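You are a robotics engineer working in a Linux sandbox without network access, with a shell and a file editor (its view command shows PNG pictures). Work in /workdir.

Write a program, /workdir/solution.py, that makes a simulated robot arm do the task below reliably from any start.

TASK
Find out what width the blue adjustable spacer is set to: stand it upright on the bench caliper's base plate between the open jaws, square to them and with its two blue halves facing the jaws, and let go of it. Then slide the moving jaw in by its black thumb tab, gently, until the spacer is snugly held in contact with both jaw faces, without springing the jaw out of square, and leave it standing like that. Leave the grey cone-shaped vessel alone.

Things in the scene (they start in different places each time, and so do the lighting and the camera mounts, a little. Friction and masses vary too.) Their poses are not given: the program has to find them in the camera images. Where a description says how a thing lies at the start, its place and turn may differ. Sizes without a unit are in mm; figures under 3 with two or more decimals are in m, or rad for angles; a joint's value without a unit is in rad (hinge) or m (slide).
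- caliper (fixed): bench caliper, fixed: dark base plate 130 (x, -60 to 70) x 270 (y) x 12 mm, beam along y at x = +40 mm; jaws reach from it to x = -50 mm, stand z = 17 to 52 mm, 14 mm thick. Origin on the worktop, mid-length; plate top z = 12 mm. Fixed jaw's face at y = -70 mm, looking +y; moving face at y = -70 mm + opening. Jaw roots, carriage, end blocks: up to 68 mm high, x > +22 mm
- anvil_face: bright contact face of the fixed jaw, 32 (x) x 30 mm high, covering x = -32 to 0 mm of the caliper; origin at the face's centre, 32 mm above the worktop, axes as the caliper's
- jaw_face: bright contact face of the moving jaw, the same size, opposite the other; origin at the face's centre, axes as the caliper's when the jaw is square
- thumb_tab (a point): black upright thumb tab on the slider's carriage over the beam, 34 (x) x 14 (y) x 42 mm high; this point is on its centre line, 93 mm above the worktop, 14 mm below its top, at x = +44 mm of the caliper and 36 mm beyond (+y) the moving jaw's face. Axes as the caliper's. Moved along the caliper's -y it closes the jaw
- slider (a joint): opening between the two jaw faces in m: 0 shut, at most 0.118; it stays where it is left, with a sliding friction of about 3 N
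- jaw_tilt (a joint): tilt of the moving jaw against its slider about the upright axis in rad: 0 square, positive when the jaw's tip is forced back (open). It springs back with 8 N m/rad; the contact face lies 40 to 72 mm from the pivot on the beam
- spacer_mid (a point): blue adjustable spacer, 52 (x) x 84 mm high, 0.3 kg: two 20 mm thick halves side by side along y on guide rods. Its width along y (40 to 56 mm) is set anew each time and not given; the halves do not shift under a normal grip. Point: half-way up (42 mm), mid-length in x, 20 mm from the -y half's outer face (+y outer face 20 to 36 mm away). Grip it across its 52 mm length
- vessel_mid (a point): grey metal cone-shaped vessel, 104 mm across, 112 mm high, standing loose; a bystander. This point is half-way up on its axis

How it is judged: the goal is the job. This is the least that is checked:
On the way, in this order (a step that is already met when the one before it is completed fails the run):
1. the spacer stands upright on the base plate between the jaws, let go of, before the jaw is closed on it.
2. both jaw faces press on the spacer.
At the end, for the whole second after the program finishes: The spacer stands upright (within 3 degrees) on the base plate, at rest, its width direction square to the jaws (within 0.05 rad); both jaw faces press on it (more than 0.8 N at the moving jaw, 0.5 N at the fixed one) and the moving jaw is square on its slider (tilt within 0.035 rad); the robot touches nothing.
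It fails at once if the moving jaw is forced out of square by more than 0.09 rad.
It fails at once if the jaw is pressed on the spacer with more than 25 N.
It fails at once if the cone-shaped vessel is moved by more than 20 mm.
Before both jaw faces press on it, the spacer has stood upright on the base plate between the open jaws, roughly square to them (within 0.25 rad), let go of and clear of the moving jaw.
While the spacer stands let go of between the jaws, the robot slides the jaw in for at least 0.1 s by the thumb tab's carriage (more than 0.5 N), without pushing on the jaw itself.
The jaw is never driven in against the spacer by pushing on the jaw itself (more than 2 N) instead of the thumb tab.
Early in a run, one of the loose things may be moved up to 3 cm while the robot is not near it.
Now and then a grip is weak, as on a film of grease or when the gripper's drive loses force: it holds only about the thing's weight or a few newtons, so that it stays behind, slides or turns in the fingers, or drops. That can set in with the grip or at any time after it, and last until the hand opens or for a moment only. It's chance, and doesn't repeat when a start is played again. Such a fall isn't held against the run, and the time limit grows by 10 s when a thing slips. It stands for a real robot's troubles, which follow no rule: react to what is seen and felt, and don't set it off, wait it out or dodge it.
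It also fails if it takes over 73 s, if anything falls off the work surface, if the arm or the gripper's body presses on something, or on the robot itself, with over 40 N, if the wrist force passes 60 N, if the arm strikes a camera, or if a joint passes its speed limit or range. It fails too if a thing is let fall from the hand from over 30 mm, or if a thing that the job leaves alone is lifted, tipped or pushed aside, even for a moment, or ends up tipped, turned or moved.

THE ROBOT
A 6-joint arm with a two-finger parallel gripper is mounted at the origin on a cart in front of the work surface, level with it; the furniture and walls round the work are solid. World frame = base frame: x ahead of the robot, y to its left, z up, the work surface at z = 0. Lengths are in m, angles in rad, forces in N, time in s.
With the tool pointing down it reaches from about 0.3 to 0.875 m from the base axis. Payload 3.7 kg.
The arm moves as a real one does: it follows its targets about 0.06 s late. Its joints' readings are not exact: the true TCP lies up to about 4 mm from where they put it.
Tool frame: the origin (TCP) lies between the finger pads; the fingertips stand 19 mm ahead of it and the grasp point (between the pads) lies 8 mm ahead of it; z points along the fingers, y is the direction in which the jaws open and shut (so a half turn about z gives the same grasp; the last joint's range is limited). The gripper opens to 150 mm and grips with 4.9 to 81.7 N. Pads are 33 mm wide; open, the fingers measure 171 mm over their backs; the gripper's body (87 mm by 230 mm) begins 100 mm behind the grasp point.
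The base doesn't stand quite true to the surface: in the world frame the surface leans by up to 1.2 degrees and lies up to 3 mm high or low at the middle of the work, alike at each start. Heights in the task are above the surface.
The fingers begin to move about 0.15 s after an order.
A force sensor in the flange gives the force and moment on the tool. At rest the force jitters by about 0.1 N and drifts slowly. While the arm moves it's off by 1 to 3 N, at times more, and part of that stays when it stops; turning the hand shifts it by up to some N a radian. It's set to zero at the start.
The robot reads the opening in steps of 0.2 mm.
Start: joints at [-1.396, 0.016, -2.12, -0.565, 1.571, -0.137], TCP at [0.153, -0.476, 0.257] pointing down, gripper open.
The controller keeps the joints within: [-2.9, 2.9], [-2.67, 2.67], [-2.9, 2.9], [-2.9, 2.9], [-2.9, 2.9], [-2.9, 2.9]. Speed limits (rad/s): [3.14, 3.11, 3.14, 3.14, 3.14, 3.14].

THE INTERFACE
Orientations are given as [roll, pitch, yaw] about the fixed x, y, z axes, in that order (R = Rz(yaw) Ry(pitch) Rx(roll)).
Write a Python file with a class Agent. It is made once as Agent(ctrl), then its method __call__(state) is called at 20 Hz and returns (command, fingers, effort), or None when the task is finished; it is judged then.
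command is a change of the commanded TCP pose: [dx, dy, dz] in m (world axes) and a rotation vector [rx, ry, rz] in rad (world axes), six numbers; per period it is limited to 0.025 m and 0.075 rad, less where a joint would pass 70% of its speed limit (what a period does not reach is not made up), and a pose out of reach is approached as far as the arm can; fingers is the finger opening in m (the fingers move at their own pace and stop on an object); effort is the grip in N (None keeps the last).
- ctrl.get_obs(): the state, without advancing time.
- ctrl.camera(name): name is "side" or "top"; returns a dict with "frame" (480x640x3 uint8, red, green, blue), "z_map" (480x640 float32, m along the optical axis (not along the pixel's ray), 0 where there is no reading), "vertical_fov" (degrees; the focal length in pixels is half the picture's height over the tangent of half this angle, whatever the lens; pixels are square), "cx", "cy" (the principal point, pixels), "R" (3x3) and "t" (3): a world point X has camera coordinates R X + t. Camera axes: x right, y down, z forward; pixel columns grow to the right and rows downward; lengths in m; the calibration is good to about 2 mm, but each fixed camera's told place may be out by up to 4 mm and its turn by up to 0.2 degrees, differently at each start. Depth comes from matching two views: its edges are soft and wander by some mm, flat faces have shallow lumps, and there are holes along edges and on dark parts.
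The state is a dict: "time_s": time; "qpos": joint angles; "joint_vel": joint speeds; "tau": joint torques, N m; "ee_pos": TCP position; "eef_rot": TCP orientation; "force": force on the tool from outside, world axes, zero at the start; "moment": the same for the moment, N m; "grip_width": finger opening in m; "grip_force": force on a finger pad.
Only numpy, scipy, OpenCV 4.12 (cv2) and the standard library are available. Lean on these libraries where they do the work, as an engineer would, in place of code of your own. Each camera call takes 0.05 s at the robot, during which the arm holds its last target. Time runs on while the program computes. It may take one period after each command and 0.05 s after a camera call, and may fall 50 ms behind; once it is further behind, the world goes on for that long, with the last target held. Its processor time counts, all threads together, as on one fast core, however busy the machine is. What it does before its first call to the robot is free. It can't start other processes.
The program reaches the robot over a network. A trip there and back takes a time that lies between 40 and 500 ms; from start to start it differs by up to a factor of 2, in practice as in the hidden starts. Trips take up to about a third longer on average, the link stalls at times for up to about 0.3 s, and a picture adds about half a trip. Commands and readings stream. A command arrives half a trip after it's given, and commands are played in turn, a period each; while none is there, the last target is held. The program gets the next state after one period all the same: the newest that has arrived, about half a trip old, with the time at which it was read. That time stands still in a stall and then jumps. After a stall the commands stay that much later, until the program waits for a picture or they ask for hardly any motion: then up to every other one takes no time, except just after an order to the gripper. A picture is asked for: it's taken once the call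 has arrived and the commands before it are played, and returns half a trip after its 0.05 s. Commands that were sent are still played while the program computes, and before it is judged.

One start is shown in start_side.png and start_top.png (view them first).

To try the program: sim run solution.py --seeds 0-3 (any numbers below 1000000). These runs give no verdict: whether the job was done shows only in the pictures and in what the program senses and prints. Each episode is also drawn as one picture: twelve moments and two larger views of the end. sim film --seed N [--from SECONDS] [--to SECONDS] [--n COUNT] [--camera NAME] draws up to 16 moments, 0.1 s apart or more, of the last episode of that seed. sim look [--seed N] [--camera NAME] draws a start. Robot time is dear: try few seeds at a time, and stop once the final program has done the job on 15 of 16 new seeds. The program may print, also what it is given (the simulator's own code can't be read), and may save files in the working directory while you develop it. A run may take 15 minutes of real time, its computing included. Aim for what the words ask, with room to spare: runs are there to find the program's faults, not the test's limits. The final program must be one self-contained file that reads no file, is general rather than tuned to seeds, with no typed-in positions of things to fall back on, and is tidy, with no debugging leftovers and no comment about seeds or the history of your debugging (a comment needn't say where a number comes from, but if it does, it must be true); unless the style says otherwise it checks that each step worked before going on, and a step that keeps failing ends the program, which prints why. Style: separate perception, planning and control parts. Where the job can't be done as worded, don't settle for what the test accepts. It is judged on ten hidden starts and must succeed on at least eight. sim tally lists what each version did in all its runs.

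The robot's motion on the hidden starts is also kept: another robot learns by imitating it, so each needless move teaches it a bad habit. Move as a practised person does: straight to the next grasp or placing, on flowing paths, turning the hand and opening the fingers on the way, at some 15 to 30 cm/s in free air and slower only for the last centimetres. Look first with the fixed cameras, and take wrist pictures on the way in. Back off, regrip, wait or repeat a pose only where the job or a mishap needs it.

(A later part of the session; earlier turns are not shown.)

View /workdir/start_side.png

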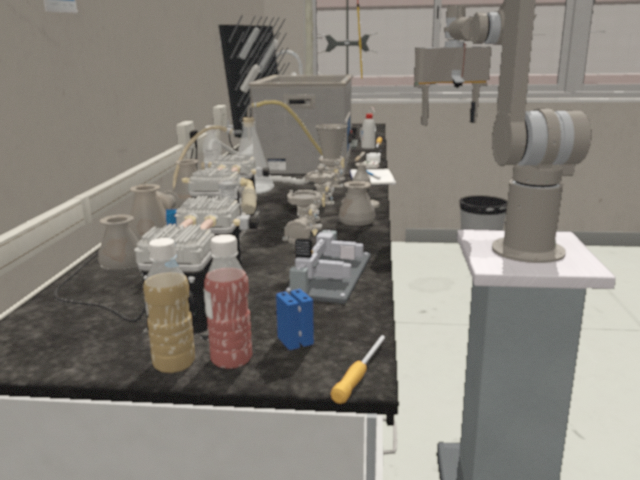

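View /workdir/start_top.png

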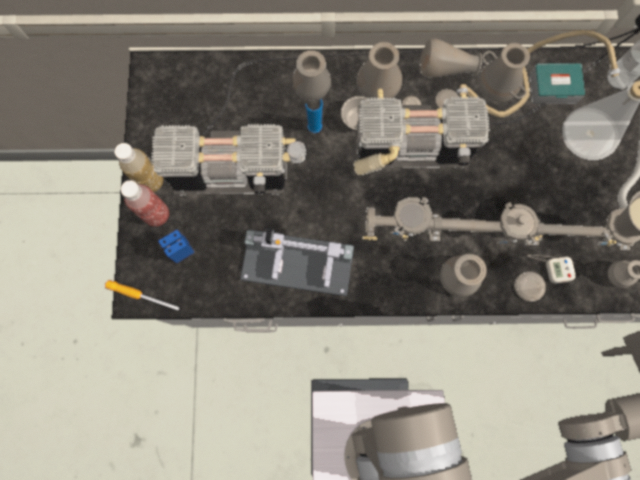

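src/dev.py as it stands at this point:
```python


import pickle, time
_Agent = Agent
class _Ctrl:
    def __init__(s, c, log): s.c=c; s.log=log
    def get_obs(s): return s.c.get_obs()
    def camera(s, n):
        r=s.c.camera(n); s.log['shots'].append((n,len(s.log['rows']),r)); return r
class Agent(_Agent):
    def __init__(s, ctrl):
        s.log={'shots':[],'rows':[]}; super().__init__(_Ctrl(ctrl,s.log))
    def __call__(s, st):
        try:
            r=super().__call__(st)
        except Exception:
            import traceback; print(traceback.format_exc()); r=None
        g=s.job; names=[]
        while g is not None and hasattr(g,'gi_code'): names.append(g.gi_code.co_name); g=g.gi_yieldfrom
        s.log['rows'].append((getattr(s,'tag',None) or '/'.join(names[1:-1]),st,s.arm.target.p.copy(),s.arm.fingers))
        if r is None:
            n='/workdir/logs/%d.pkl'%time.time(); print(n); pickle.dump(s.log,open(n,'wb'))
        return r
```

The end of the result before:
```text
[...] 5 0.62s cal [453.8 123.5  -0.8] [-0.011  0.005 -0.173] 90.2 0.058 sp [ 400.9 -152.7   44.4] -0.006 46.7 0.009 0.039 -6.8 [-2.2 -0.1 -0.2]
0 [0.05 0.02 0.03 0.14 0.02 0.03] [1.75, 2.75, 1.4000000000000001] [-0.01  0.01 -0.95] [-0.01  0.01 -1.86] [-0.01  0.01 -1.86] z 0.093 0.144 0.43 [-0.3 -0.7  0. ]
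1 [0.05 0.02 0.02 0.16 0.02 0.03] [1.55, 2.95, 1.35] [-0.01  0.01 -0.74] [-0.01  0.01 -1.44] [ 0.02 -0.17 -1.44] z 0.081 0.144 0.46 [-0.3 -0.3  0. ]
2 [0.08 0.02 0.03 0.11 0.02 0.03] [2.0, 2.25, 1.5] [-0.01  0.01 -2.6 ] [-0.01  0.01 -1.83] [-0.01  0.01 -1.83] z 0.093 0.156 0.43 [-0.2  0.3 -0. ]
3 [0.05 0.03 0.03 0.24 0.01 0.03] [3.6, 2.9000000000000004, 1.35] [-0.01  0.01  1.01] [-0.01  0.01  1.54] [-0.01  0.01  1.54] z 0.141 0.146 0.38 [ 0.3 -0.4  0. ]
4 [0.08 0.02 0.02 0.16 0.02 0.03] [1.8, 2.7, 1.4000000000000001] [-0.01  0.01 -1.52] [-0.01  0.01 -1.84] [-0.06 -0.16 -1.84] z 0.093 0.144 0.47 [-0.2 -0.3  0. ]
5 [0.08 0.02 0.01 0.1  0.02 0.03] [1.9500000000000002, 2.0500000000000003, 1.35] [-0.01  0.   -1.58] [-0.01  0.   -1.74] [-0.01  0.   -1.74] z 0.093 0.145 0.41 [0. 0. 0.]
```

```bash
cd /workdir; sim run dev.py --seeds 0-0; cat > lg.py <<'E'
import pickle,sys,glob,numpy as np
f=sorted(glob.glob('logs/*.pkl'))[int(sys.argv[1])];L=pickle.load(open(f,'rb'));n=int(sys.argv[2]) if len(sys.argv)>2 else 1
pat=sys.argv[3].split(',') if len(sys.argv)>3 else ['']
for i,(tag,s,t,fg) in enumerate(L['rows']):
    if i%n==0 and any(p in tag for p in pat): print(i,tag,'%.2f'%s['time_s'],*('%.1f'%v for v in s['ee_pos']*1e3),'|',*('%.1f'%v for v in (t-s['ee_pos'])*1e3),'| F',*('%.1f'%v for v in s['force']),'| %.0f %.1f %.1f'%(fg*1e3,s['grip_width']*1e3,s['grip_force']))
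E
python3 lg.py -1 2
```

```text
seed 0: ran (27.17 s, 0.41 s of it while the program computed)
  peaks (forces smoothed over 0.04 s; joint_speed as a share of its limit): {'wrist_N': 16.69, 'joint_speed': 0.42}
  printed:
    W 0.05433200135348162 open 0.10343541648641091
    moved [ 1.56755420e-04  9.39972376e-04 -9.57661216e-06]
    placed [-0.016    -0.029834  0.054   ] [-0.01477984 -0.02842471  0.054     ]
    L 0.0631034151329293
    /workdir/logs/1799217761.pkl
seed 0 drawn, picture: /workdir/pics/film_7_0.png
1 run
0 reach 0.00 153.4 -475.7 257.3 | 0.8 0.9 -0.3 | F 0.0 0.0 0.0 | 96 149.9 0.0
2 reach 0.88 153.4 -475.8 257.4 | 4.9 5.7 -2.1 | F 0.0 0.0 0.0 | 96 149.9 0.0
4 reach 0.98 153.8 -475.5 257.6 | 13.2 15.3 -5.9 | F -0.4 -0.5 -0.2 | 96 149.9 0.0
6 reach 1.09 157.9 -471.3 256.3 | 22.4 26.2 -9.9 | F -1.1 -0.9 0.4 | 96 145.2 0.0
8 reach 1.19 166.7 -460.8 252.2 | 31.0 35.6 -13.0 | F -0.7 -0.8 0.1 | 96 129.3 0.0
10 reach 1.29 180.1 -445.4 246.6 | 36.5 41.7 -15.1 | F -2.1 -1.4 0.1 | 96 112.0 0.0
12 reach 1.39 197.5 -425.6 239.6 | 38.1 43.4 -15.9 | F -1.0 0.6 -0.5 | 96 98.5 0.0
14 reach 1.49 216.6 -403.4 231.6 | 37.9 42.8 -15.7 | F -0.3 0.6 0.1 | 96 96.3 0.0
16 reach 1.59 235.7 -381.6 223.9 | 37.8 42.5 -15.7 | F -1.6 1.0 0.6 | 96 96.1 0.0
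18 reach 1.69 254.6 -360.0 216.2 | 37.7 42.5 -15.8 | F -1.5 -0.7 -0.8 | 96 95.9 0.0
20 reach 1.78 272.0 -340.3 209.8 | 39.3 44.4 -17.1 | F -3.8 0.7 -0.4 | 96 95.9 0.0
22 reach 1.88 291.0 -318.8 202.5 | 39.3 44.5 -17.6 | F -1.4 -0.4 -0.5 | 96 95.9 0.0
24 reach 1.99 311.4 -295.4 194.1 | 37.8 42.7 -16.9 | F -2.1 0.5 -0.0 | 96 95.9 0.0
26 reach 2.09 330.3 -273.8 186.4 | 36.9 41.6 -18.3 | F -2.6 0.1 -0.5 | 96 95.9 0.0
28 reach 2.19 349.3 -252.2 178.6 | 30.8 34.7 -22.0 | F -3.7 -0.0 -0.3 | 96 95.9 0.0
30 reach 2.28 366.2 -233.4 170.9 | 20.8 23.7 -26.8 | F -1.5 1.9 0.8 | 96 95.9 0.0
32 reach 2.39 381.1 -216.7 158.8 | 7.8 9.1 -24.5 | F -2.7 0.2 -0.5 | 96 95.9 0.0
34 reach 2.48 387.6 -208.8 147.0 | 1.4 1.4 -16.2 | F -2.8 0.4 -0.5 | 96 95.9 0.0
36 down 2.98 389.0 -207.3 131.3 | -0.0 -0.2 -3.5 | F -2.9 0.2 -0.2 | 96 95.9 0.0
38 down 3.08 389.2 -207.6 131.5 | -0.3 0.0 -13.0 | F -2.8 0.9 -0.3 | 96 95.9 0.0
40 down 3.18 390.5 -208.7 130.1 | -1.8 1.0 -25.3 | F -3.0 -0.2 0.4 | 96 95.9 0.0
42 down 3.28 390.8 -209.0 121.9 | -2.2 1.3 -30.9 | F -2.7 -0.0 0.9 | 96 95.9 0.0
44 down 3.38 390.2 -208.8 108.7 | -1.6 0.9 -26.8 | F -3.4 -0.5 -0.2 | 96 95.9 0.0
46 down 3.48 389.3 -208.3 93.4 | -0.7 0.4 -14.6 | F -2.9 0.4 -0.5 | 96 95.9 0.0
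48 close 3.58 388.2 -207.7 81.2 | 0.4 -0.2 -2.4 | F -2.9 0.0 -0.8 | 30 95.9 0.0
50 close 3.68 388.1 -207.7 77.8 | 0.5 -0.2 1.0 | F -2.9 0.3 -0.6 | 30 95.9 0.0
52 close 3.77 388.5 -208.0 78.5 | 0.0 0.1 0.3 | F -3.0 0.1 -0.2 | 30 95.9 0.0
54 close 3.88 388.9 -208.3 79.4 | -0.3 0.4 -0.6 | F -2.9 -0.1 -0.2 | 30 85.1 0.0
56 close 3.98 388.9 -208.3 79.6 | -0.3 0.4 -0.8 | F -3.1 0.1 -0.2 | 30 68.1 0.0
58 carry 4.08 388.8 -208.4 79.6 | -0.2 0.5 0.5 | F -1.0 2.2 -2.2 | 30 51.9 20.1
60 carry 4.18 388.8 -208.4 79.6 | -0.2 0.5 7.0 | F -3.3 0.0 -1.6 | 30 51.9 20.0
62 carry 4.28 388.4 -208.1 80.0 | 0.2 0.2 20.3 | F -2.4 -0.1 -3.5 | 30 51.9 20.0
64 carry 4.38 386.8 -206.9 83.9 | 1.8 -0.6 36.9 | F -3.6 0.8 -5.0 | 30 51.9 20.0
66 carry 4.48 386.6 -206.8 97.8 | 2.6 4.1 44.3 | F -3.2 0.9 -5.1 | 30 51.9 20.0
68 carry 4.58 386.8 -206.7 118.5 | 3.4 13.7 38.4 | F -2.7 -0.7 -4.6 | 30 51.9 20.0
70 carry 4.67 388.5 -204.2 140.8 | 3.3 25.9 25.8 | F -2.8 -1.9 -2.5 | 30 51.9 20.0
72 carry 4.78 390.5 -194.8 159.2 | 3.6 37.6 12.2 | F -3.1 -1.5 -2.8 | 30 51.9 20.0
74 carry 4.88 391.7 -179.9 168.4 | 5.0 47.4 3.4 | F -2.2 -1.7 -2.3 | 30 51.9 20.0
76 carry 4.98 394.7 -159.6 173.8 | 4.8 51.6 -1.9 | F -0.6 -1.4 -1.6 | 30 51.9 20.0
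78 carry 5.07 396.9 -138.8 174.2 | 5.2 55.5 -2.4 | F -1.2 -1.3 -4.6 | 30 51.9 20.0
80 carry 5.17 399.0 -111.3 172.8 | 5.8 52.6 -1.0 | F -1.7 -2.4 -4.4 | 30 51.9 20.0
82 carry 5.28 401.9 -84.5 172.7 | 5.5 50.4 -0.8 | F 0.5 -1.2 -3.9 | 30 51.9 20.0
84 carry 5.38 404.5 -61.9 172.7 | 5.6 52.5 -0.9 | F 0.1 0.0 -3.2 | 30 51.9 20.0
86 carry 5.48 407.2 -35.2 172.6 | 5.6 50.4 -0.8 | F 0.6 -1.8 -3.3 | 30 51.9 20.0
88 carry 5.58 409.4 -10.5 172.8 | 6.0 50.3 -0.9 | F 0.6 -1.0 -2.5 | 30 51.9 20.0
90 carry 5.67 412.0 12.0 173.0 | 6.1 52.4 -1.2 | F 2.8 -1.1 -2.4 | 30 51.9 20.0
92 carry 5.78 415.0 38.7 173.0 | 5.8 50.3 -1.2 | F 3.3 -3.2 -2.3 | 30 51.9 20.0
94 carry 5.88 417.7 63.3 173.1 | 5.8 50.4 -1.2 | F 3.4 -3.2 -1.8 | 30 51.9 20.0
96 carry 5.97 419.9 83.8 173.0 | 6.2 54.5 -1.2 | F 5.0 -2.1 -1.5 | 30 51.9 20.0
98 carry 6.08 422.9 110.4 173.1 | 5.9 52.2 -2.6 | F 3.8 -1.3 -2.9 | 30 51.9 20.0
100 carry 6.18 425.8 137.0 173.1 | 5.0 44.4 -9.1 | F 3.8 -2.9 -2.1 | 30 51.9 20.0
102 carry 6.28 428.6 161.3 172.1 | 3.7 33.1 -19.3 | F 2.8 -2.4 -2.4 | 30 51.9 20.0
104 carry 6.38 431.2 181.0 166.5 | 2.0 21.6 -30.3 | F 4.6 -2.3 -2.0 | 30 51.9 20.0
106 carry 6.48 432.8 194.2 155.4 | 0.7 11.5 -39.1 | F 3.7 -2.6 -2.2 | 30 51.9 20.0
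108 carry 6.58 434.5 202.2 141.2 | -1.0 3.6 -38.7 | F 3.9 -2.2 -1.8 | 30 51.9 20.0
110 carry 6.68 434.2 205.6 118.8 | -0.7 0.2 -22.7 | F 6.4 -2.2 -3.1 | 30 51.9 20.0
112 set 6.78 432.4 205.1 102.3 | 1.1 0.7 -7.5 | F 3.8 -3.0 -4.5 | 30 51.9 20.0
114 set 6.88 432.1 205.0 95.4 | 1.4 0.8 -0.6 | F 4.5 -2.5 -3.7 | 30 51.9 20.0
116 set 6.98 433.1 205.3 94.8 | 0.4 0.5 -0.0 | F 4.6 -2.2 -2.7 | 30 51.9 20.0
118 set 7.08 433.4 205.4 95.3 | 0.1 0.4 -0.5 | F 4.4 -2.5 -3.0 | 30 51.9 20.0
120 set 7.17 433.5 205.5 95.4 | 0.0 0.3 -0.9 | F 4.1 -2.1 -3.2 | 30 51.9 20.0
122 set 7.28 433.5 205.5 95.5 | -0.0 0.3 -1.6 | F 4.6 -2.2 -3.0 | 30 51.9 20.0
124 set 7.37 433.8 205.6 95.7 | -0.2 0.2 -3.0 | F 4.4 -2.2 -3.1 | 30 51.9 20.0
126 set 7.47 434.1 205.7 95.2 | -0.6 0.1 -3.7 | F 4.6 -2.5 -3.3 | 30 51.9 20.0
128 set 7.58 434.5 205.8 94.0 | -1.0 -0.0 -3.7 | F 5.0 -2.1 -3.2 | 30 51.9 20.0
130 set 7.68 434.2 205.8 92.2 | -0.7 0.0 -3.1 | F 4.4 -2.3 -2.9 | 30 51.9 20.0
132 set 7.78 433.8 205.6 90.7 | -0.3 0.1 -2.7 | F 5.1 -1.9 -3.5 | 30 51.9 20.0
134 set 7.88 433.7 205.6 89.4 | -0.2 0.2 -2.6 | F 4.9 -2.5 -2.5 | 30 51.9 20.0
136 set 7.97 433.7 205.6 88.3 | -0.2 0.2 -2.7 | F 4.5 -2.7 -3.0 | 30 51.9 20.0
138 set 8.08 433.9 205.7 87.3 | -0.4 0.1 -2.3 | F 3.5 -2.6 5.8 | 30 51.9 20.0
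140 set 8.18 435.0 206.2 87.2 | -1.5 -0.4 -2.2 | F 2.0 -3.3 12.5 | 30 51.9 20.0
142 set 8.28 435.5 206.5 87.2 | -2.0 -0.7 -2.2 | F 0.8 -3.3 16.6 | 30 51.9 20.0
144 set 8.38 435.5 206.5 87.2 | -2.0 -0.7 -2.2 | F 0.5 -3.2 16.4 | 30 51.9 20.0
146 open 8.47 435.5 206.5 87.2 | -2.0 -0.7 -2.2 | F 0.7 -3.5 16.6 | 68 51.9 20.0
148 open 8.58 435.5 206.5 87.2 | -2.0 -0.7 -2.2 | F 0.6 -3.2 16.4 | 68 51.9 20.0
150 open 8.68 435.5 206.5 87.2 | -2.0 -0.7 -2.2 | F 0.5 -3.5 16.3 | 68 51.9 20.0
152 open 8.78 435.1 206.3 86.7 | -1.6 -0.5 -1.7 | F 5.6 -2.6 0.4 | 68 55.8 0.0
154 totab 8.88 434.3 206.0 85.9 | -0.8 -0.1 2.5 | F 4.5 -2.4 -0.3 | 68 66.2 0.0
156 totab 8.98 433.8 205.8 85.4 | -0.2 0.2 13.0 | F 4.8 -2.7 0.6 | 68 67.7 0.0
158 totab 9.08 431.8 205.1 86.4 | 3.3 2.6 28.6 | F 3.8 -3.0 -1.1 | 68 67.9 0.0
160 totab 9.18 431.4 205.0 94.3 | 8.5 8.2 37.9 | F 4.5 -2.8 -1.5 | 0 67.9 0.0
162 totab 9.28 432.8 206.4 110.3 | 14.9 16.0 34.0 | F 4.3 -3.0 -0.7 | 0 67.9 0.0
164 totab 9.38 439.1 212.4 131.6 | 19.7 22.9 20.0 | F 4.1 -3.4 0.5 | 0 67.9 0.0
166 totab 9.45 444.8 218.4 141.9 | 26.6 31.7 12.1 | F 4.5 -3.0 1.1 | 0 62.1 0.0
168 totab 9.58 458.7 234.0 153.8 | 25.4 31.0 0.2 | F 6.3 -0.8 0.7 | 0 40.1 0.0
170 totab 9.68 464.9 242.0 154.8 | 31.9 37.8 -1.0 | F 3.9 -4.9 0.3 | 0 24.1 0.0
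172 totab 9.78 477.1 256.5 155.1 | 32.2 38.0 -4.5 | F 4.6 -2.7 -0.2 | 0 6.5 0.0
174 totab 9.88 491.3 272.9 154.6 | 28.6 33.9 -11.9 | F 3.8 -3.4 -0.5 | 0 0.7 0.0
176 totab 9.97 503.0 286.6 153.5 | 23.7 28.2 -23.1 | F 2.8 -2.1 -0.1 | 0 0.4 0.0
178 totab 10.07 515.5 300.8 148.9 | 14.6 17.9 -33.5 | F 5.1 -1.1 0.9 | 0 0.4 0.0
180 totab 10.18 524.4 311.8 137.2 | 6.2 7.7 -31.8 | F 4.7 -1.4 0.3 | 0 0.4 0.0
182 totab 10.27 528.7 316.7 125.1 | 2.0 2.7 -23.1 | F 4.2 -2.3 -0.3 | 0 0.4 0.0
184 wait 10.62 530.2 319.0 101.6 | 0.5 0.4 0.4 | F 4.6 -2.5 0.1 | 0 0.4 0.0
186 wait 10.72 530.4 319.1 102.0 | 0.3 0.3 -0.0 | F 4.8 -2.5 0.4 | 0 0.4 0.0
188 wait 10.82 530.4 319.1 102.2 | 0.3 0.3 -0.1 | F 4.6 -2.4 -0.0 | 0 0.4 0.0
190 wait 10.93 530.5 319.2 102.2 | 0.2 0.3 -0.2 | F 4.6 -2.5 -0.2 | 0 0.4 0.0
192 push 11.03 530.6 319.3 102.4 | -0.6 -2.1 -0.3 | F 4.6 -2.4 0.0 | 0 0.4 0.0
194 push 11.12 530.7 319.3 102.5 | -1.9 -6.0 -0.4 | F 4.2 -2.8 -0.7 | 0 0.4 0.0
196 push 11.22 530.5 317.8 103.1 | -2.8 -8.3 -0.9 | F 4.8 -1.8 -0.2 | 0 0.4 0.0
198 push 11.32 528.8 313.6 102.7 | -2.3 -7.9 -0.5 | F 3.9 -2.5 -0.6 | 0 0.4 0.0
200 push 11.43 527.5 309.4 102.5 | -2.2 -7.5 -0.3 | F 5.0 -2.8 -1.3 | 0 0.4 0.0
202 push 11.52 526.7 306.2 102.6 | -2.5 -8.1 -0.4 | F 6.9 1.0 -2.8 | 0 0.4 1.6
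204 push 11.62 525.6 302.6 102.6 | -2.5 -8.3 -0.3 | F 6.1 0.7 -1.9 | 0 0.4 1.6
206 push 11.72 524.4 298.7 102.7 | -2.5 -8.3 -0.3 | F 7.0 0.3 -1.8 | 0 0.4 1.6
208 push 11.82 523.2 294.8 102.7 | -2.5 -8.2 -0.3 | F 6.2 0.6 -1.5 | 0 0.4 1.6
210 push 11.93 522.0 290.6 102.7 | -2.4 -7.7 -0.3 | F 6.4 0.6 -0.6 | 0 0.4 1.6
212 push 12.03 520.8 286.7 102.8 | -2.3 -7.7 -0.3 | F 5.6 0.3 -0.9 | 0 0.4 1.6
214 push 12.12 519.6 282.9 102.8 | -2.3 -7.7 -0.3 | F 5.9 0.9 0.1 | 0 0.4 1.6
216 push 12.22 518.6 279.3 102.8 | -2.4 -7.9 -0.2 | F 4.9 1.2 0.6 | 0 0.4 1.6
218 push 12.32 517.4 275.5 102.8 | -2.1 -6.8 -0.2 | F 5.0 1.8 0.6 | 0 0.4 1.6
220 push 12.43 516.2 271.4 102.9 | -1.0 -3.2 -0.3 | F 4.3 1.8 0.9 | 0 0.4 1.6
222 push 12.53 515.3 268.6 102.9 | -0.2 -0.7 -0.3 | F 4.8 1.9 1.1 | 0 0.4 1.8
224 push 12.62 515.1 268.0 102.9 | -0.2 -0.6 -0.3 | F 4.3 2.2 1.5 | 0 0.4 1.8
226 push 12.72 515.1 267.9 102.9 | -0.3 -0.9 -0.3 | F 4.1 2.6 2.3 | 0 0.4 1.9
228 push 12.82 515.0 267.7 102.9 | -0.3 -1.0 -0.3 | F 4.3 2.4 1.8 | 0 0.4 1.9
230 push 12.93 514.9 267.2 102.9 | -0.3 -0.9 -0.3 | F 4.1 2.1 2.4 | 0 0.4 1.9
232 push 13.02 514.7 266.7 102.9 | -0.3 -0.8 -0.3 | F 4.2 2.1 2.7 | 0 0.4 1.8
234 push 13.12 514.6 266.3 102.9 | -0.3 -0.8 -0.3 | F 3.7 2.3 3.0 | 0 0.4 1.8
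236 push 13.22 514.5 265.8 102.9 | -0.3 -0.7 -0.2 | F 3.7 1.9 2.7 | 0 0.4 1.9
238 push 13.32 514.4 265.4 102.9 | -0.3 -0.7 -0.2 | F 3.4 1.8 2.7 | 0 0.4 1.9
240 push 13.42 514.3 265.1 102.9 | -0.3 -0.7 -0.2 | F 3.2 2.4 3.0 | 0 0.4 1.9
242 push 13.53 514.2 264.6 102.8 | -0.3 -0.7 -0.2 | F 3.1 2.3 3.2 | 0 0.4 1.9
244 push 13.62 514.0 264.3 102.9 | -0.3 -0.6 -0.2 | F 3.1 2.1 2.8 | 0 0.4 1.9
246 push 13.72 513.9 263.8 102.8 | -0.3 -0.6 -0.2 | F 3.1 2.0 2.6 | 0 0.4 1.8
248 push 13.82 513.9 263.5 102.8 | -0.3 -0.6 -0.2 | F 3.7 2.0 2.6 | 0 0.4 1.9
250 push 13.92 513.7 263.1 102.8 | -0.3 -0.6 -0.2 | F 3.2 2.2 2.6 | 0 0.4 1.9
252 push 14.03 513.6 262.7 102.8 | -0.3 -0.6 -0.2 | F 3.4 2.3 2.6 | 0 0.4 1.9
254 push 14.12 513.5 262.3 102.8 | -0.3 -0.6 -0.2 | F 3.7 2.1 2.7 | 0 0.4 1.9
256 push 14.22 513.4 261.9 102.8 | -0.3 -0.6 -0.2 | F 3.6 2.7 2.5 | 0 0.4 1.9
258 push 14.32 513.2 261.5 102.8 | -0.3 -0.6 -0.2 | F 3.7 2.4 2.3 | 0 0.4 1.9
260 push 14.43 513.1 261.1 102.9 | -0.3 -0.6 -0.2 | F 3.6 2.1 2.2 | 0 0.4 1.9
262 push 14.53 513.0 260.8 102.9 | -0.3 -0.6 -0.2 | F 3.6 2.1 2.7 | 0 0.4 1.9
264 push 14.62 512.9 260.4 102.9 | -0.3 -0.6 -0.2 | F 3.7 1.7 2.0 | 0 0.4 1.9
266 push 14.72 512.8 260.0 102.9 | -0.3 -0.6 -0.2 | F 3.7 1.9 2.1 | 0 0.4 1.9
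268 push 14.82 512.7 259.6 102.9 | -0.3 -0.6 -0.2 | F 3.7 2.1 2.0 | 0 0.4 1.9
270 push 14.92 512.6 259.3 102.9 | -0.3 -0.6 -0.2 | F 4.1 1.7 1.8 | 0 0.4 1.9
272 push 15.01 512.4 258.9 102.9 | -0.3 -0.7 -0.2 | F 3.6 2.0 2.0 | 0 0.4 1.9
274 push 15.12 512.3 258.5 102.9 | -0.3 -0.6 -0.2 | F 3.6 2.1 2.1 | 0 0.4 1.9
276 push 15.22 512.2 258.1 102.9 | -0.3 -0.6 -0.2 | F 3.9 1.9 2.0 | 0 0.4 1.9
278 push 15.32 512.1 257.7 102.9 | -0.3 -0.6 -0.2 | F 3.9 1.9 1.9 | 0 0.4 1.9
280 push 15.42 512.0 257.4 102.9 | -0.3 -0.6 -0.2 | F 3.4 1.7 1.9 | 0 0.4 1.9
282 push 15.52 511.9 257.0 102.9 | -0.3 -0.6 -0.2 | F 3.6 1.5 1.8 | 0 0.4 1.9
284 push 15.62 511.7 256.6 102.9 | -0.3 -0.6 -0.2 | F 4.5 1.7 2.0 | 0 0.4 1.9
286 push 15.72 511.6 256.2 102.9 | -0.2 -0.6 -0.2 | F 4.5 1.9 1.7 | 0 0.4 1.9
288 push 15.82 511.5 255.9 102.9 | -0.3 -0.6 -0.2 | F 4.3 2.0 1.7 | 0 0.4 1.9
290 push 15.93 511.4 255.4 102.9 | -0.2 -0.6 -0.2 | F 4.2 2.3 1.1 | 0 0.4 1.9
292 push 16.02 511.3 255.1 102.9 | -0.3 -0.6 -0.2 | F 4.1 2.3 1.5 | 0 0.4 1.9
294 push 16.12 511.2 254.8 102.9 | -0.3 -0.7 -0.2 | F 4.7 3.2 0.7 | 0 0.4 2.3
296 push 16.23 511.1 254.5 103.0 | -0.3 -0.8 -0.2 | F 5.6 4.1 -0.3 | 0 0.4 2.9
298 push 16.32 511.0 254.2 103.0 | -0.3 -0.9 -0.2 | F 6.1 4.7 -1.0 | 0 0.4 3.4
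300 push 16.40 511.0 254.1 103.0 | -0.4 -1.2 -0.3 | F 6.5 5.2 -1.9 | 0 0.4 3.8
302 hold 16.52 510.9 253.8 103.0 | -0.4 -1.1 -0.3 | F 8.0 6.4 -2.8 | 0 0.4 4.4
304 hold 16.62 510.8 253.7 103.0 | -0.3 -1.0 -0.3 | F 8.3 6.7 -3.4 | 0 0.4 4.6
306 hold 16.73 510.7 253.5 103.1 | -0.3 -0.8 -0.3 | F 9.3 7.6 -4.7 | 0 0.4 5.1
308 hold 16.82 510.7 253.5 103.1 | -0.2 -0.7 -0.3 | F 9.4 7.6 -4.8 | 0 0.4 5.1
310 hold 16.93 510.7 253.5 103.1 | -0.2 -0.7 -0.3 | F 9.4 7.5 -4.7 | 0 0.4 5.1
312 hold 17.02 510.7 253.4 103.1 | -0.2 -0.7 -0.3 | F 9.2 7.4 -4.8 | 0 0.4 5.1
314 back 17.12 510.7 253.4 103.1 | -0.2 -0.6 -0.3 | F 9.4 7.5 -4.7 | 0 0.4 5.1
316 back 17.22 510.7 253.5 103.1 | -0.2 -0.4 -0.3 | F 9.4 7.5 -4.8 | 0 0.4 5.1
318 back 17.32 510.7 253.5 103.1 | -0.0 -0.1 -0.3 | F 9.5 7.3 -4.8 | 0 0.4 5.1
320 back 17.42 510.7 253.5 103.1 | 0.1 0.3 -0.3 | F 9.2 7.4 -4.9 | 0 0.4 5.1
322 back 17.52 510.7 253.5 103.1 | 0.2 0.7 -0.3 | F 9.2 7.5 -4.6 | 0 0.4 5.1
324 back 17.62 510.8 253.5 103.1 | 0.3 1.0 -0.3 | F 7.7 6.5 -5.7 | 0 0.4 4.4
326 back 17.72 510.8 253.5 103.1 | 0.4 1.4 -0.3 | F 7.0 5.4 -6.1 | 0 0.4 3.6
328 back 17.82 510.8 253.5 103.1 | 0.5 1.7 -0.3 | F 6.8 3.8 -6.3 | 0 0.4 3.0
330 back 17.93 510.8 253.5 103.0 | 0.6 2.1 -0.3 | F 4.7 2.7 -3.8 | 0 0.4 2.1
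332 back 18.02 510.9 253.8 103.0 | 0.6 2.2 -0.2 | F 3.9 1.3 -2.3 | 0 0.4 1.4
334 back 18.12 511.4 254.1 103.2 | 0.1 2.2 -0.4 | F 4.5 -0.7 -0.8 | 0 0.4 0.5
336 back 18.23 512.0 254.6 103.4 | -0.4 1.9 -0.6 | F 4.5 -2.8 -0.5 | 0 0.4 0.0
338 back 18.32 512.1 255.2 103.2 | -0.4 1.4 -0.5 | F 4.8 -2.7 -0.3 | 0 0.4 0.0
340 back 18.43 511.9 255.8 103.1 | -0.2 0.8 -0.3 | F 4.5 -2.7 -0.0 | 0 0.4 0.0
342 back 18.52 511.8 256.1 103.0 | -0.2 0.5 -0.2 | F 4.8 -2.9 -0.1 | 0 0.4 0.0
344 back 18.62 511.8 256.2 103.0 | -0.1 0.3 -0.2 | F 4.7 -2.7 -0.6 | 0 0.4 0.0
346 back 18.73 511.7 256.3 102.9 | -0.1 0.3 -0.2 | F 4.6 -2.6 -0.2 | 0 0.4 0.0
348 back 18.82 511.7 256.4 102.9 | -0.0 0.2 -0.2 | F 4.8 -2.9 -0.3 | 0 0.4 0.0
350 back 18.93 511.7 256.4 102.9 | -0.0 0.2 -0.2 | F 4.7 -2.9 -0.2 | 0 0.4 0.0
352 back 19.02 511.7 256.4 102.9 | 0.0 0.2 -0.2 | F 4.9 -3.0 -0.4 | 0 0.4 0.0
354 back 19.12 511.7 256.4 102.9 | 0.0 0.2 -0.2 | F 4.9 -3.1 -0.1 | 0 0.4 0.0
356 back 19.23 511.7 256.4 102.9 | -0.0 0.1 -0.2 | F 4.9 -2.9 0.0 | 0 0.4 0.0
358 back 19.32 511.7 256.4 102.9 | -0.1 0.1 -0.2 | F 4.9 -2.7 -0.4 | 0 0.4 0.0
360 back 19.43 511.7 256.5 103.0 | -0.1 0.1 -0.2 | F 4.8 -2.7 -0.2 | 0 0.4 0.0
362 back 19.52 511.7 256.5 102.9 | -0.1 0.1 -0.2 | F 4.8 -2.7 -0.1 | 0 0.4 0.0
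364 back 19.62 511.7 256.4 103.0 | -0.1 0.1 -0.2 | F 4.9 -2.8 -0.1 | 0 0.4 0.0
366 back 19.72 511.7 256.5 102.9 | -0.1 0.1 -0.2 | F 4.7 -2.7 0.0 | 0 0.4 0.0
368 back 19.82 511.7 256.5 103.0 | -0.1 0.1 -0.2 | F 4.7 -2.9 -0.1 | 0 0.4 0.0
370 back 19.92 511.7 256.5 103.0 | -0.1 0.1 -0.2 | F 4.9 -2.8 -0.3 | 0 0.4 0.0
372 back 20.02 511.7 256.5 103.0 | -0.1 0.1 -0.2 | F 4.8 -2.7 -0.4 | 0 0.4 0.0
374 back 20.12 511.7 256.5 103.0 | -0.1 0.1 -0.2 | F 4.6 -2.7 -0.3 | 0 0.4 0.0
376 back 20.23 511.7 256.5 103.0 | -0.1 0.1 -0.2 | F 4.8 -2.7 -0.3 | 0 0.4 0.0
378 back 20.32 511.7 256.4 102.9 | -0.1 0.1 -0.2 | F 4.9 -2.9 -0.0 | 0 0.4 0.0
380 back 20.43 511.7 256.5 103.0 | -0.1 0.1 -0.2 | F 4.8 -3.0 -0.6 | 0 0.4 0.0
382 back 20.52 511.7 256.4 102.9 | -0.1 0.1 -0.2 | F 4.7 -2.8 -0.2 | 0 0.4 0.0
384 back 20.62 511.7 256.5 103.0 | -0.1 0.1 -0.2 | F 4.8 -2.5 -0.3 | 0 0.4 0.0
386 back 20.72 511.7 256.5 102.9 | -0.1 0.1 -0.2 | F 4.8 -2.7 -0.1 | 0 0.4 0.0
388 back 20.82 511.7 256.4 102.9 | -0.1 0.1 -0.2 | F 4.8 -3.0 -0.2 | 0 0.4 0.0
390 back 20.93 511.7 256.4 102.9 | -0.1 0.1 -0.2 | F 4.8 -2.6 -0.4 | 0 0.4 0.0
392 back 21.02 511.7 256.5 103.0 | -0.1 0.1 -0.2 | F 4.8 -2.6 -0.3 | 0 0.4 0.0
394 back 21.12 511.7 256.5 103.0 | -0.1 0.1 -0.2 | F 4.7 -2.5 -0.5 | 0 0.4 0.0
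396 back 21.23 511.7 256.5 103.0 | -0.1 0.1 -0.2 | F 5.1 -3.0 -0.5 | 0 0.4 0.0
398 again 21.31 511.7 256.5 103.0 | -0.1 0.0 -0.2 | F 4.7 -2.8 -0.6 | 0 0.4 0.0
400 again 21.43 511.7 256.5 103.0 | -0.1 -0.1 -0.2 | F 5.0 -2.6 -0.3 | 0 0.4 0.0
402 again 21.52 511.7 256.4 103.0 | -0.2 -0.3 -0.2 | F 4.8 -2.9 0.1 | 0 0.4 0.0
404 again 21.62 511.7 256.5 102.9 | -0.3 -0.6 -0.2 | F 4.8 -2.7 -0.3 | 0 0.4 0.0
406 again 21.72 511.7 256.5 103.0 | -0.4 -0.9 -0.2 | F 5.2 -2.7 -0.2 | 0 0.4 0.0
408 again 21.82 511.6 256.4 102.8 | -0.3 -1.1 -0.1 | F 5.2 -2.5 -0.1 | 0 0.4 0.0
410 again 21.93 511.0 256.0 102.4 | 0.1 -1.0 0.4 | F 4.9 -2.4 0.3 | 0 0.4 0.0
412 again 22.02 510.8 255.5 102.0 | 0.3 -0.7 0.7 | F 4.8 -2.3 -0.2 | 0 0.4 0.0
414 again 22.12 510.8 255.0 102.2 | 0.2 -0.6 0.5 | F 4.7 -2.5 -0.1 | 0 0.4 0.0
416 again 22.15 510.9 254.9 102.3 | 0.1 -0.8 0.4 | F 4.5 -2.2 -0.5 | 0 0.4 0.0
418 again 22.15 510.9 254.9 102.3 | -0.0 -1.1 0.5 | F 4.5 -2.2 -0.5 | 0 0.4 0.0
420 again 22.43 510.9 254.6 102.8 | -0.2 -1.0 -0.0 | F 5.1 -1.4 -0.9 | 0 0.4 0.3
422 again 22.52 510.9 254.5 102.8 | -0.2 -1.2 -0.1 | F 6.5 0.2 -3.4 | 0 0.4 1.4
424 again 22.62 510.9 254.5 102.9 | -0.3 -1.5 -0.1 | F 8.1 2.0 -5.5 | 0 0.4 2.5
426 again 22.72 510.8 254.4 102.9 | -0.3 -1.5 -0.1 | F 9.1 2.8 -6.6 | 0 0.4 3.1
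428 again 22.82 510.8 254.3 102.9 | -0.3 -1.5 -0.2 | F 10.1 4.0 -7.8 | 0 0.4 3.5
430 away 22.93 510.7 254.1 102.9 | 0.6 1.3 -0.2 | F 10.7 4.6 -7.9 | 0 0.4 3.9
432 away 23.02 510.6 253.8 103.0 | 2.0 5.9 -0.3 | F 11.4 4.9 -8.9 | 0 0.4 4.4
434 away 23.12 510.8 254.0 103.1 | 2.6 8.3 -0.5 | F 4.3 -0.6 -1.7 | 0 0.4 0.9
436 away 23.22 512.5 256.9 103.9 | 1.2 6.3 1.6 | F 4.2 -2.4 0.0 | 0 0.4 0.0
438 away 23.32 514.1 261.2 104.0 | 0.4 4.8 10.0 | F 5.0 -2.1 -0.3 | 0 0.4 0.0
440 away 23.43 513.4 262.4 103.9 | 2.4 8.1 24.3 | F 5.0 -2.7 -0.6 | 0 0.4 0.0
442 away 23.52 512.9 264.0 109.0 | 4.5 11.8 35.8 | F 4.8 -2.2 -2.4 | 0 0.4 0.0
444 away 23.62 514.3 267.7 120.7 | 4.3 11.7 35.3 | F 4.7 -2.7 -1.6 | 0 0.4 0.0
446 away 23.73 516.8 273.8 139.8 | 2.3 7.3 21.7 | F 4.3 -2.5 0.1 | 0 0.4 0.0
448 away 23.81 519.0 278.1 153.1 | 0.5 4.4 9.9 | F 5.9 -1.9 0.1 | 0 0.4 0.0
450 away 24.54 519.3 281.3 162.7 | 1.8 6.3 2.9 | F 5.0 -2.6 -0.7 | 0 0.4 0.0
452 away 24.64 518.9 282.0 162.5 | 5.5 16.6 8.7 | F 4.5 -2.8 -0.9 | 0 0.4 0.0
454 away 24.74 520.2 287.2 164.9 | 8.9 27.1 14.3 | F 3.2 -4.3 -1.1 | 0 0.4 0.0
456 away 24.83 523.8 297.7 170.7 | 10.2 33.0 16.9 | F 4.6 -3.0 -1.5 | 0 0.4 0.0
458 away 24.93 528.5 312.0 178.3 | 10.6 35.1 17.6 | F 4.5 -2.2 -0.7 | 0 0.4 0.0
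460 away 25.03 533.6 329.1 187.1 | 10.4 34.4 17.2 | F 4.9 -2.9 -2.0 | 0 0.4 0.0
462 away 25.14 539.0 347.1 196.3 | 9.7 32.1 16.1 | F 4.2 -3.7 0.0 | 0 0.4 0.0
464 away 25.24 544.0 363.6 204.7 | 8.1 26.5 13.3 | F 5.5 -4.8 0.2 | 0 0.4 0.0
466 away 25.34 548.8 379.5 212.9 | 4.8 15.8 7.7 | F 3.5 -2.7 -0.2 | 0 0.4 0.0
468 away 25.43 552.0 389.6 218.2 | 1.9 6.7 2.9 | F 4.5 -1.9 -1.0 | 0 0.4 0.0
```

View /workdir/pics/film_7_0.png

```bash
cd /workdir; cat > sh.py <<'E'
import pickle,sys,glob,numpy as np,cv2
f=sorted(glob.glob('logs/*.pkl'))[int(sys.argv[1])];L=pickle.load(open(f,'rb'))
I=[]
for n,i,s in L['shots'][2:]:
    a=s['frame'][140:380,170:490] if n=='top' else s['frame'][110:350,170:490]
    a=cv2.resize(a,None,fx=1.85,fy=1.85,interpolation=cv2.INTER_CUBIC);cv2.putText(a,f'{n} {i}',(5,20),0,.7,(255,255,0),2);I.append(a)
while len(I)%3: I.append(I[0]*0)
cv2.imwrite('a.png',np.vstack([np.hstack(I[i:i+3]) for i in range(0,len(I),3)])[...,::-1])
E
python3 sh.py -1
```

View /workdir/a.png

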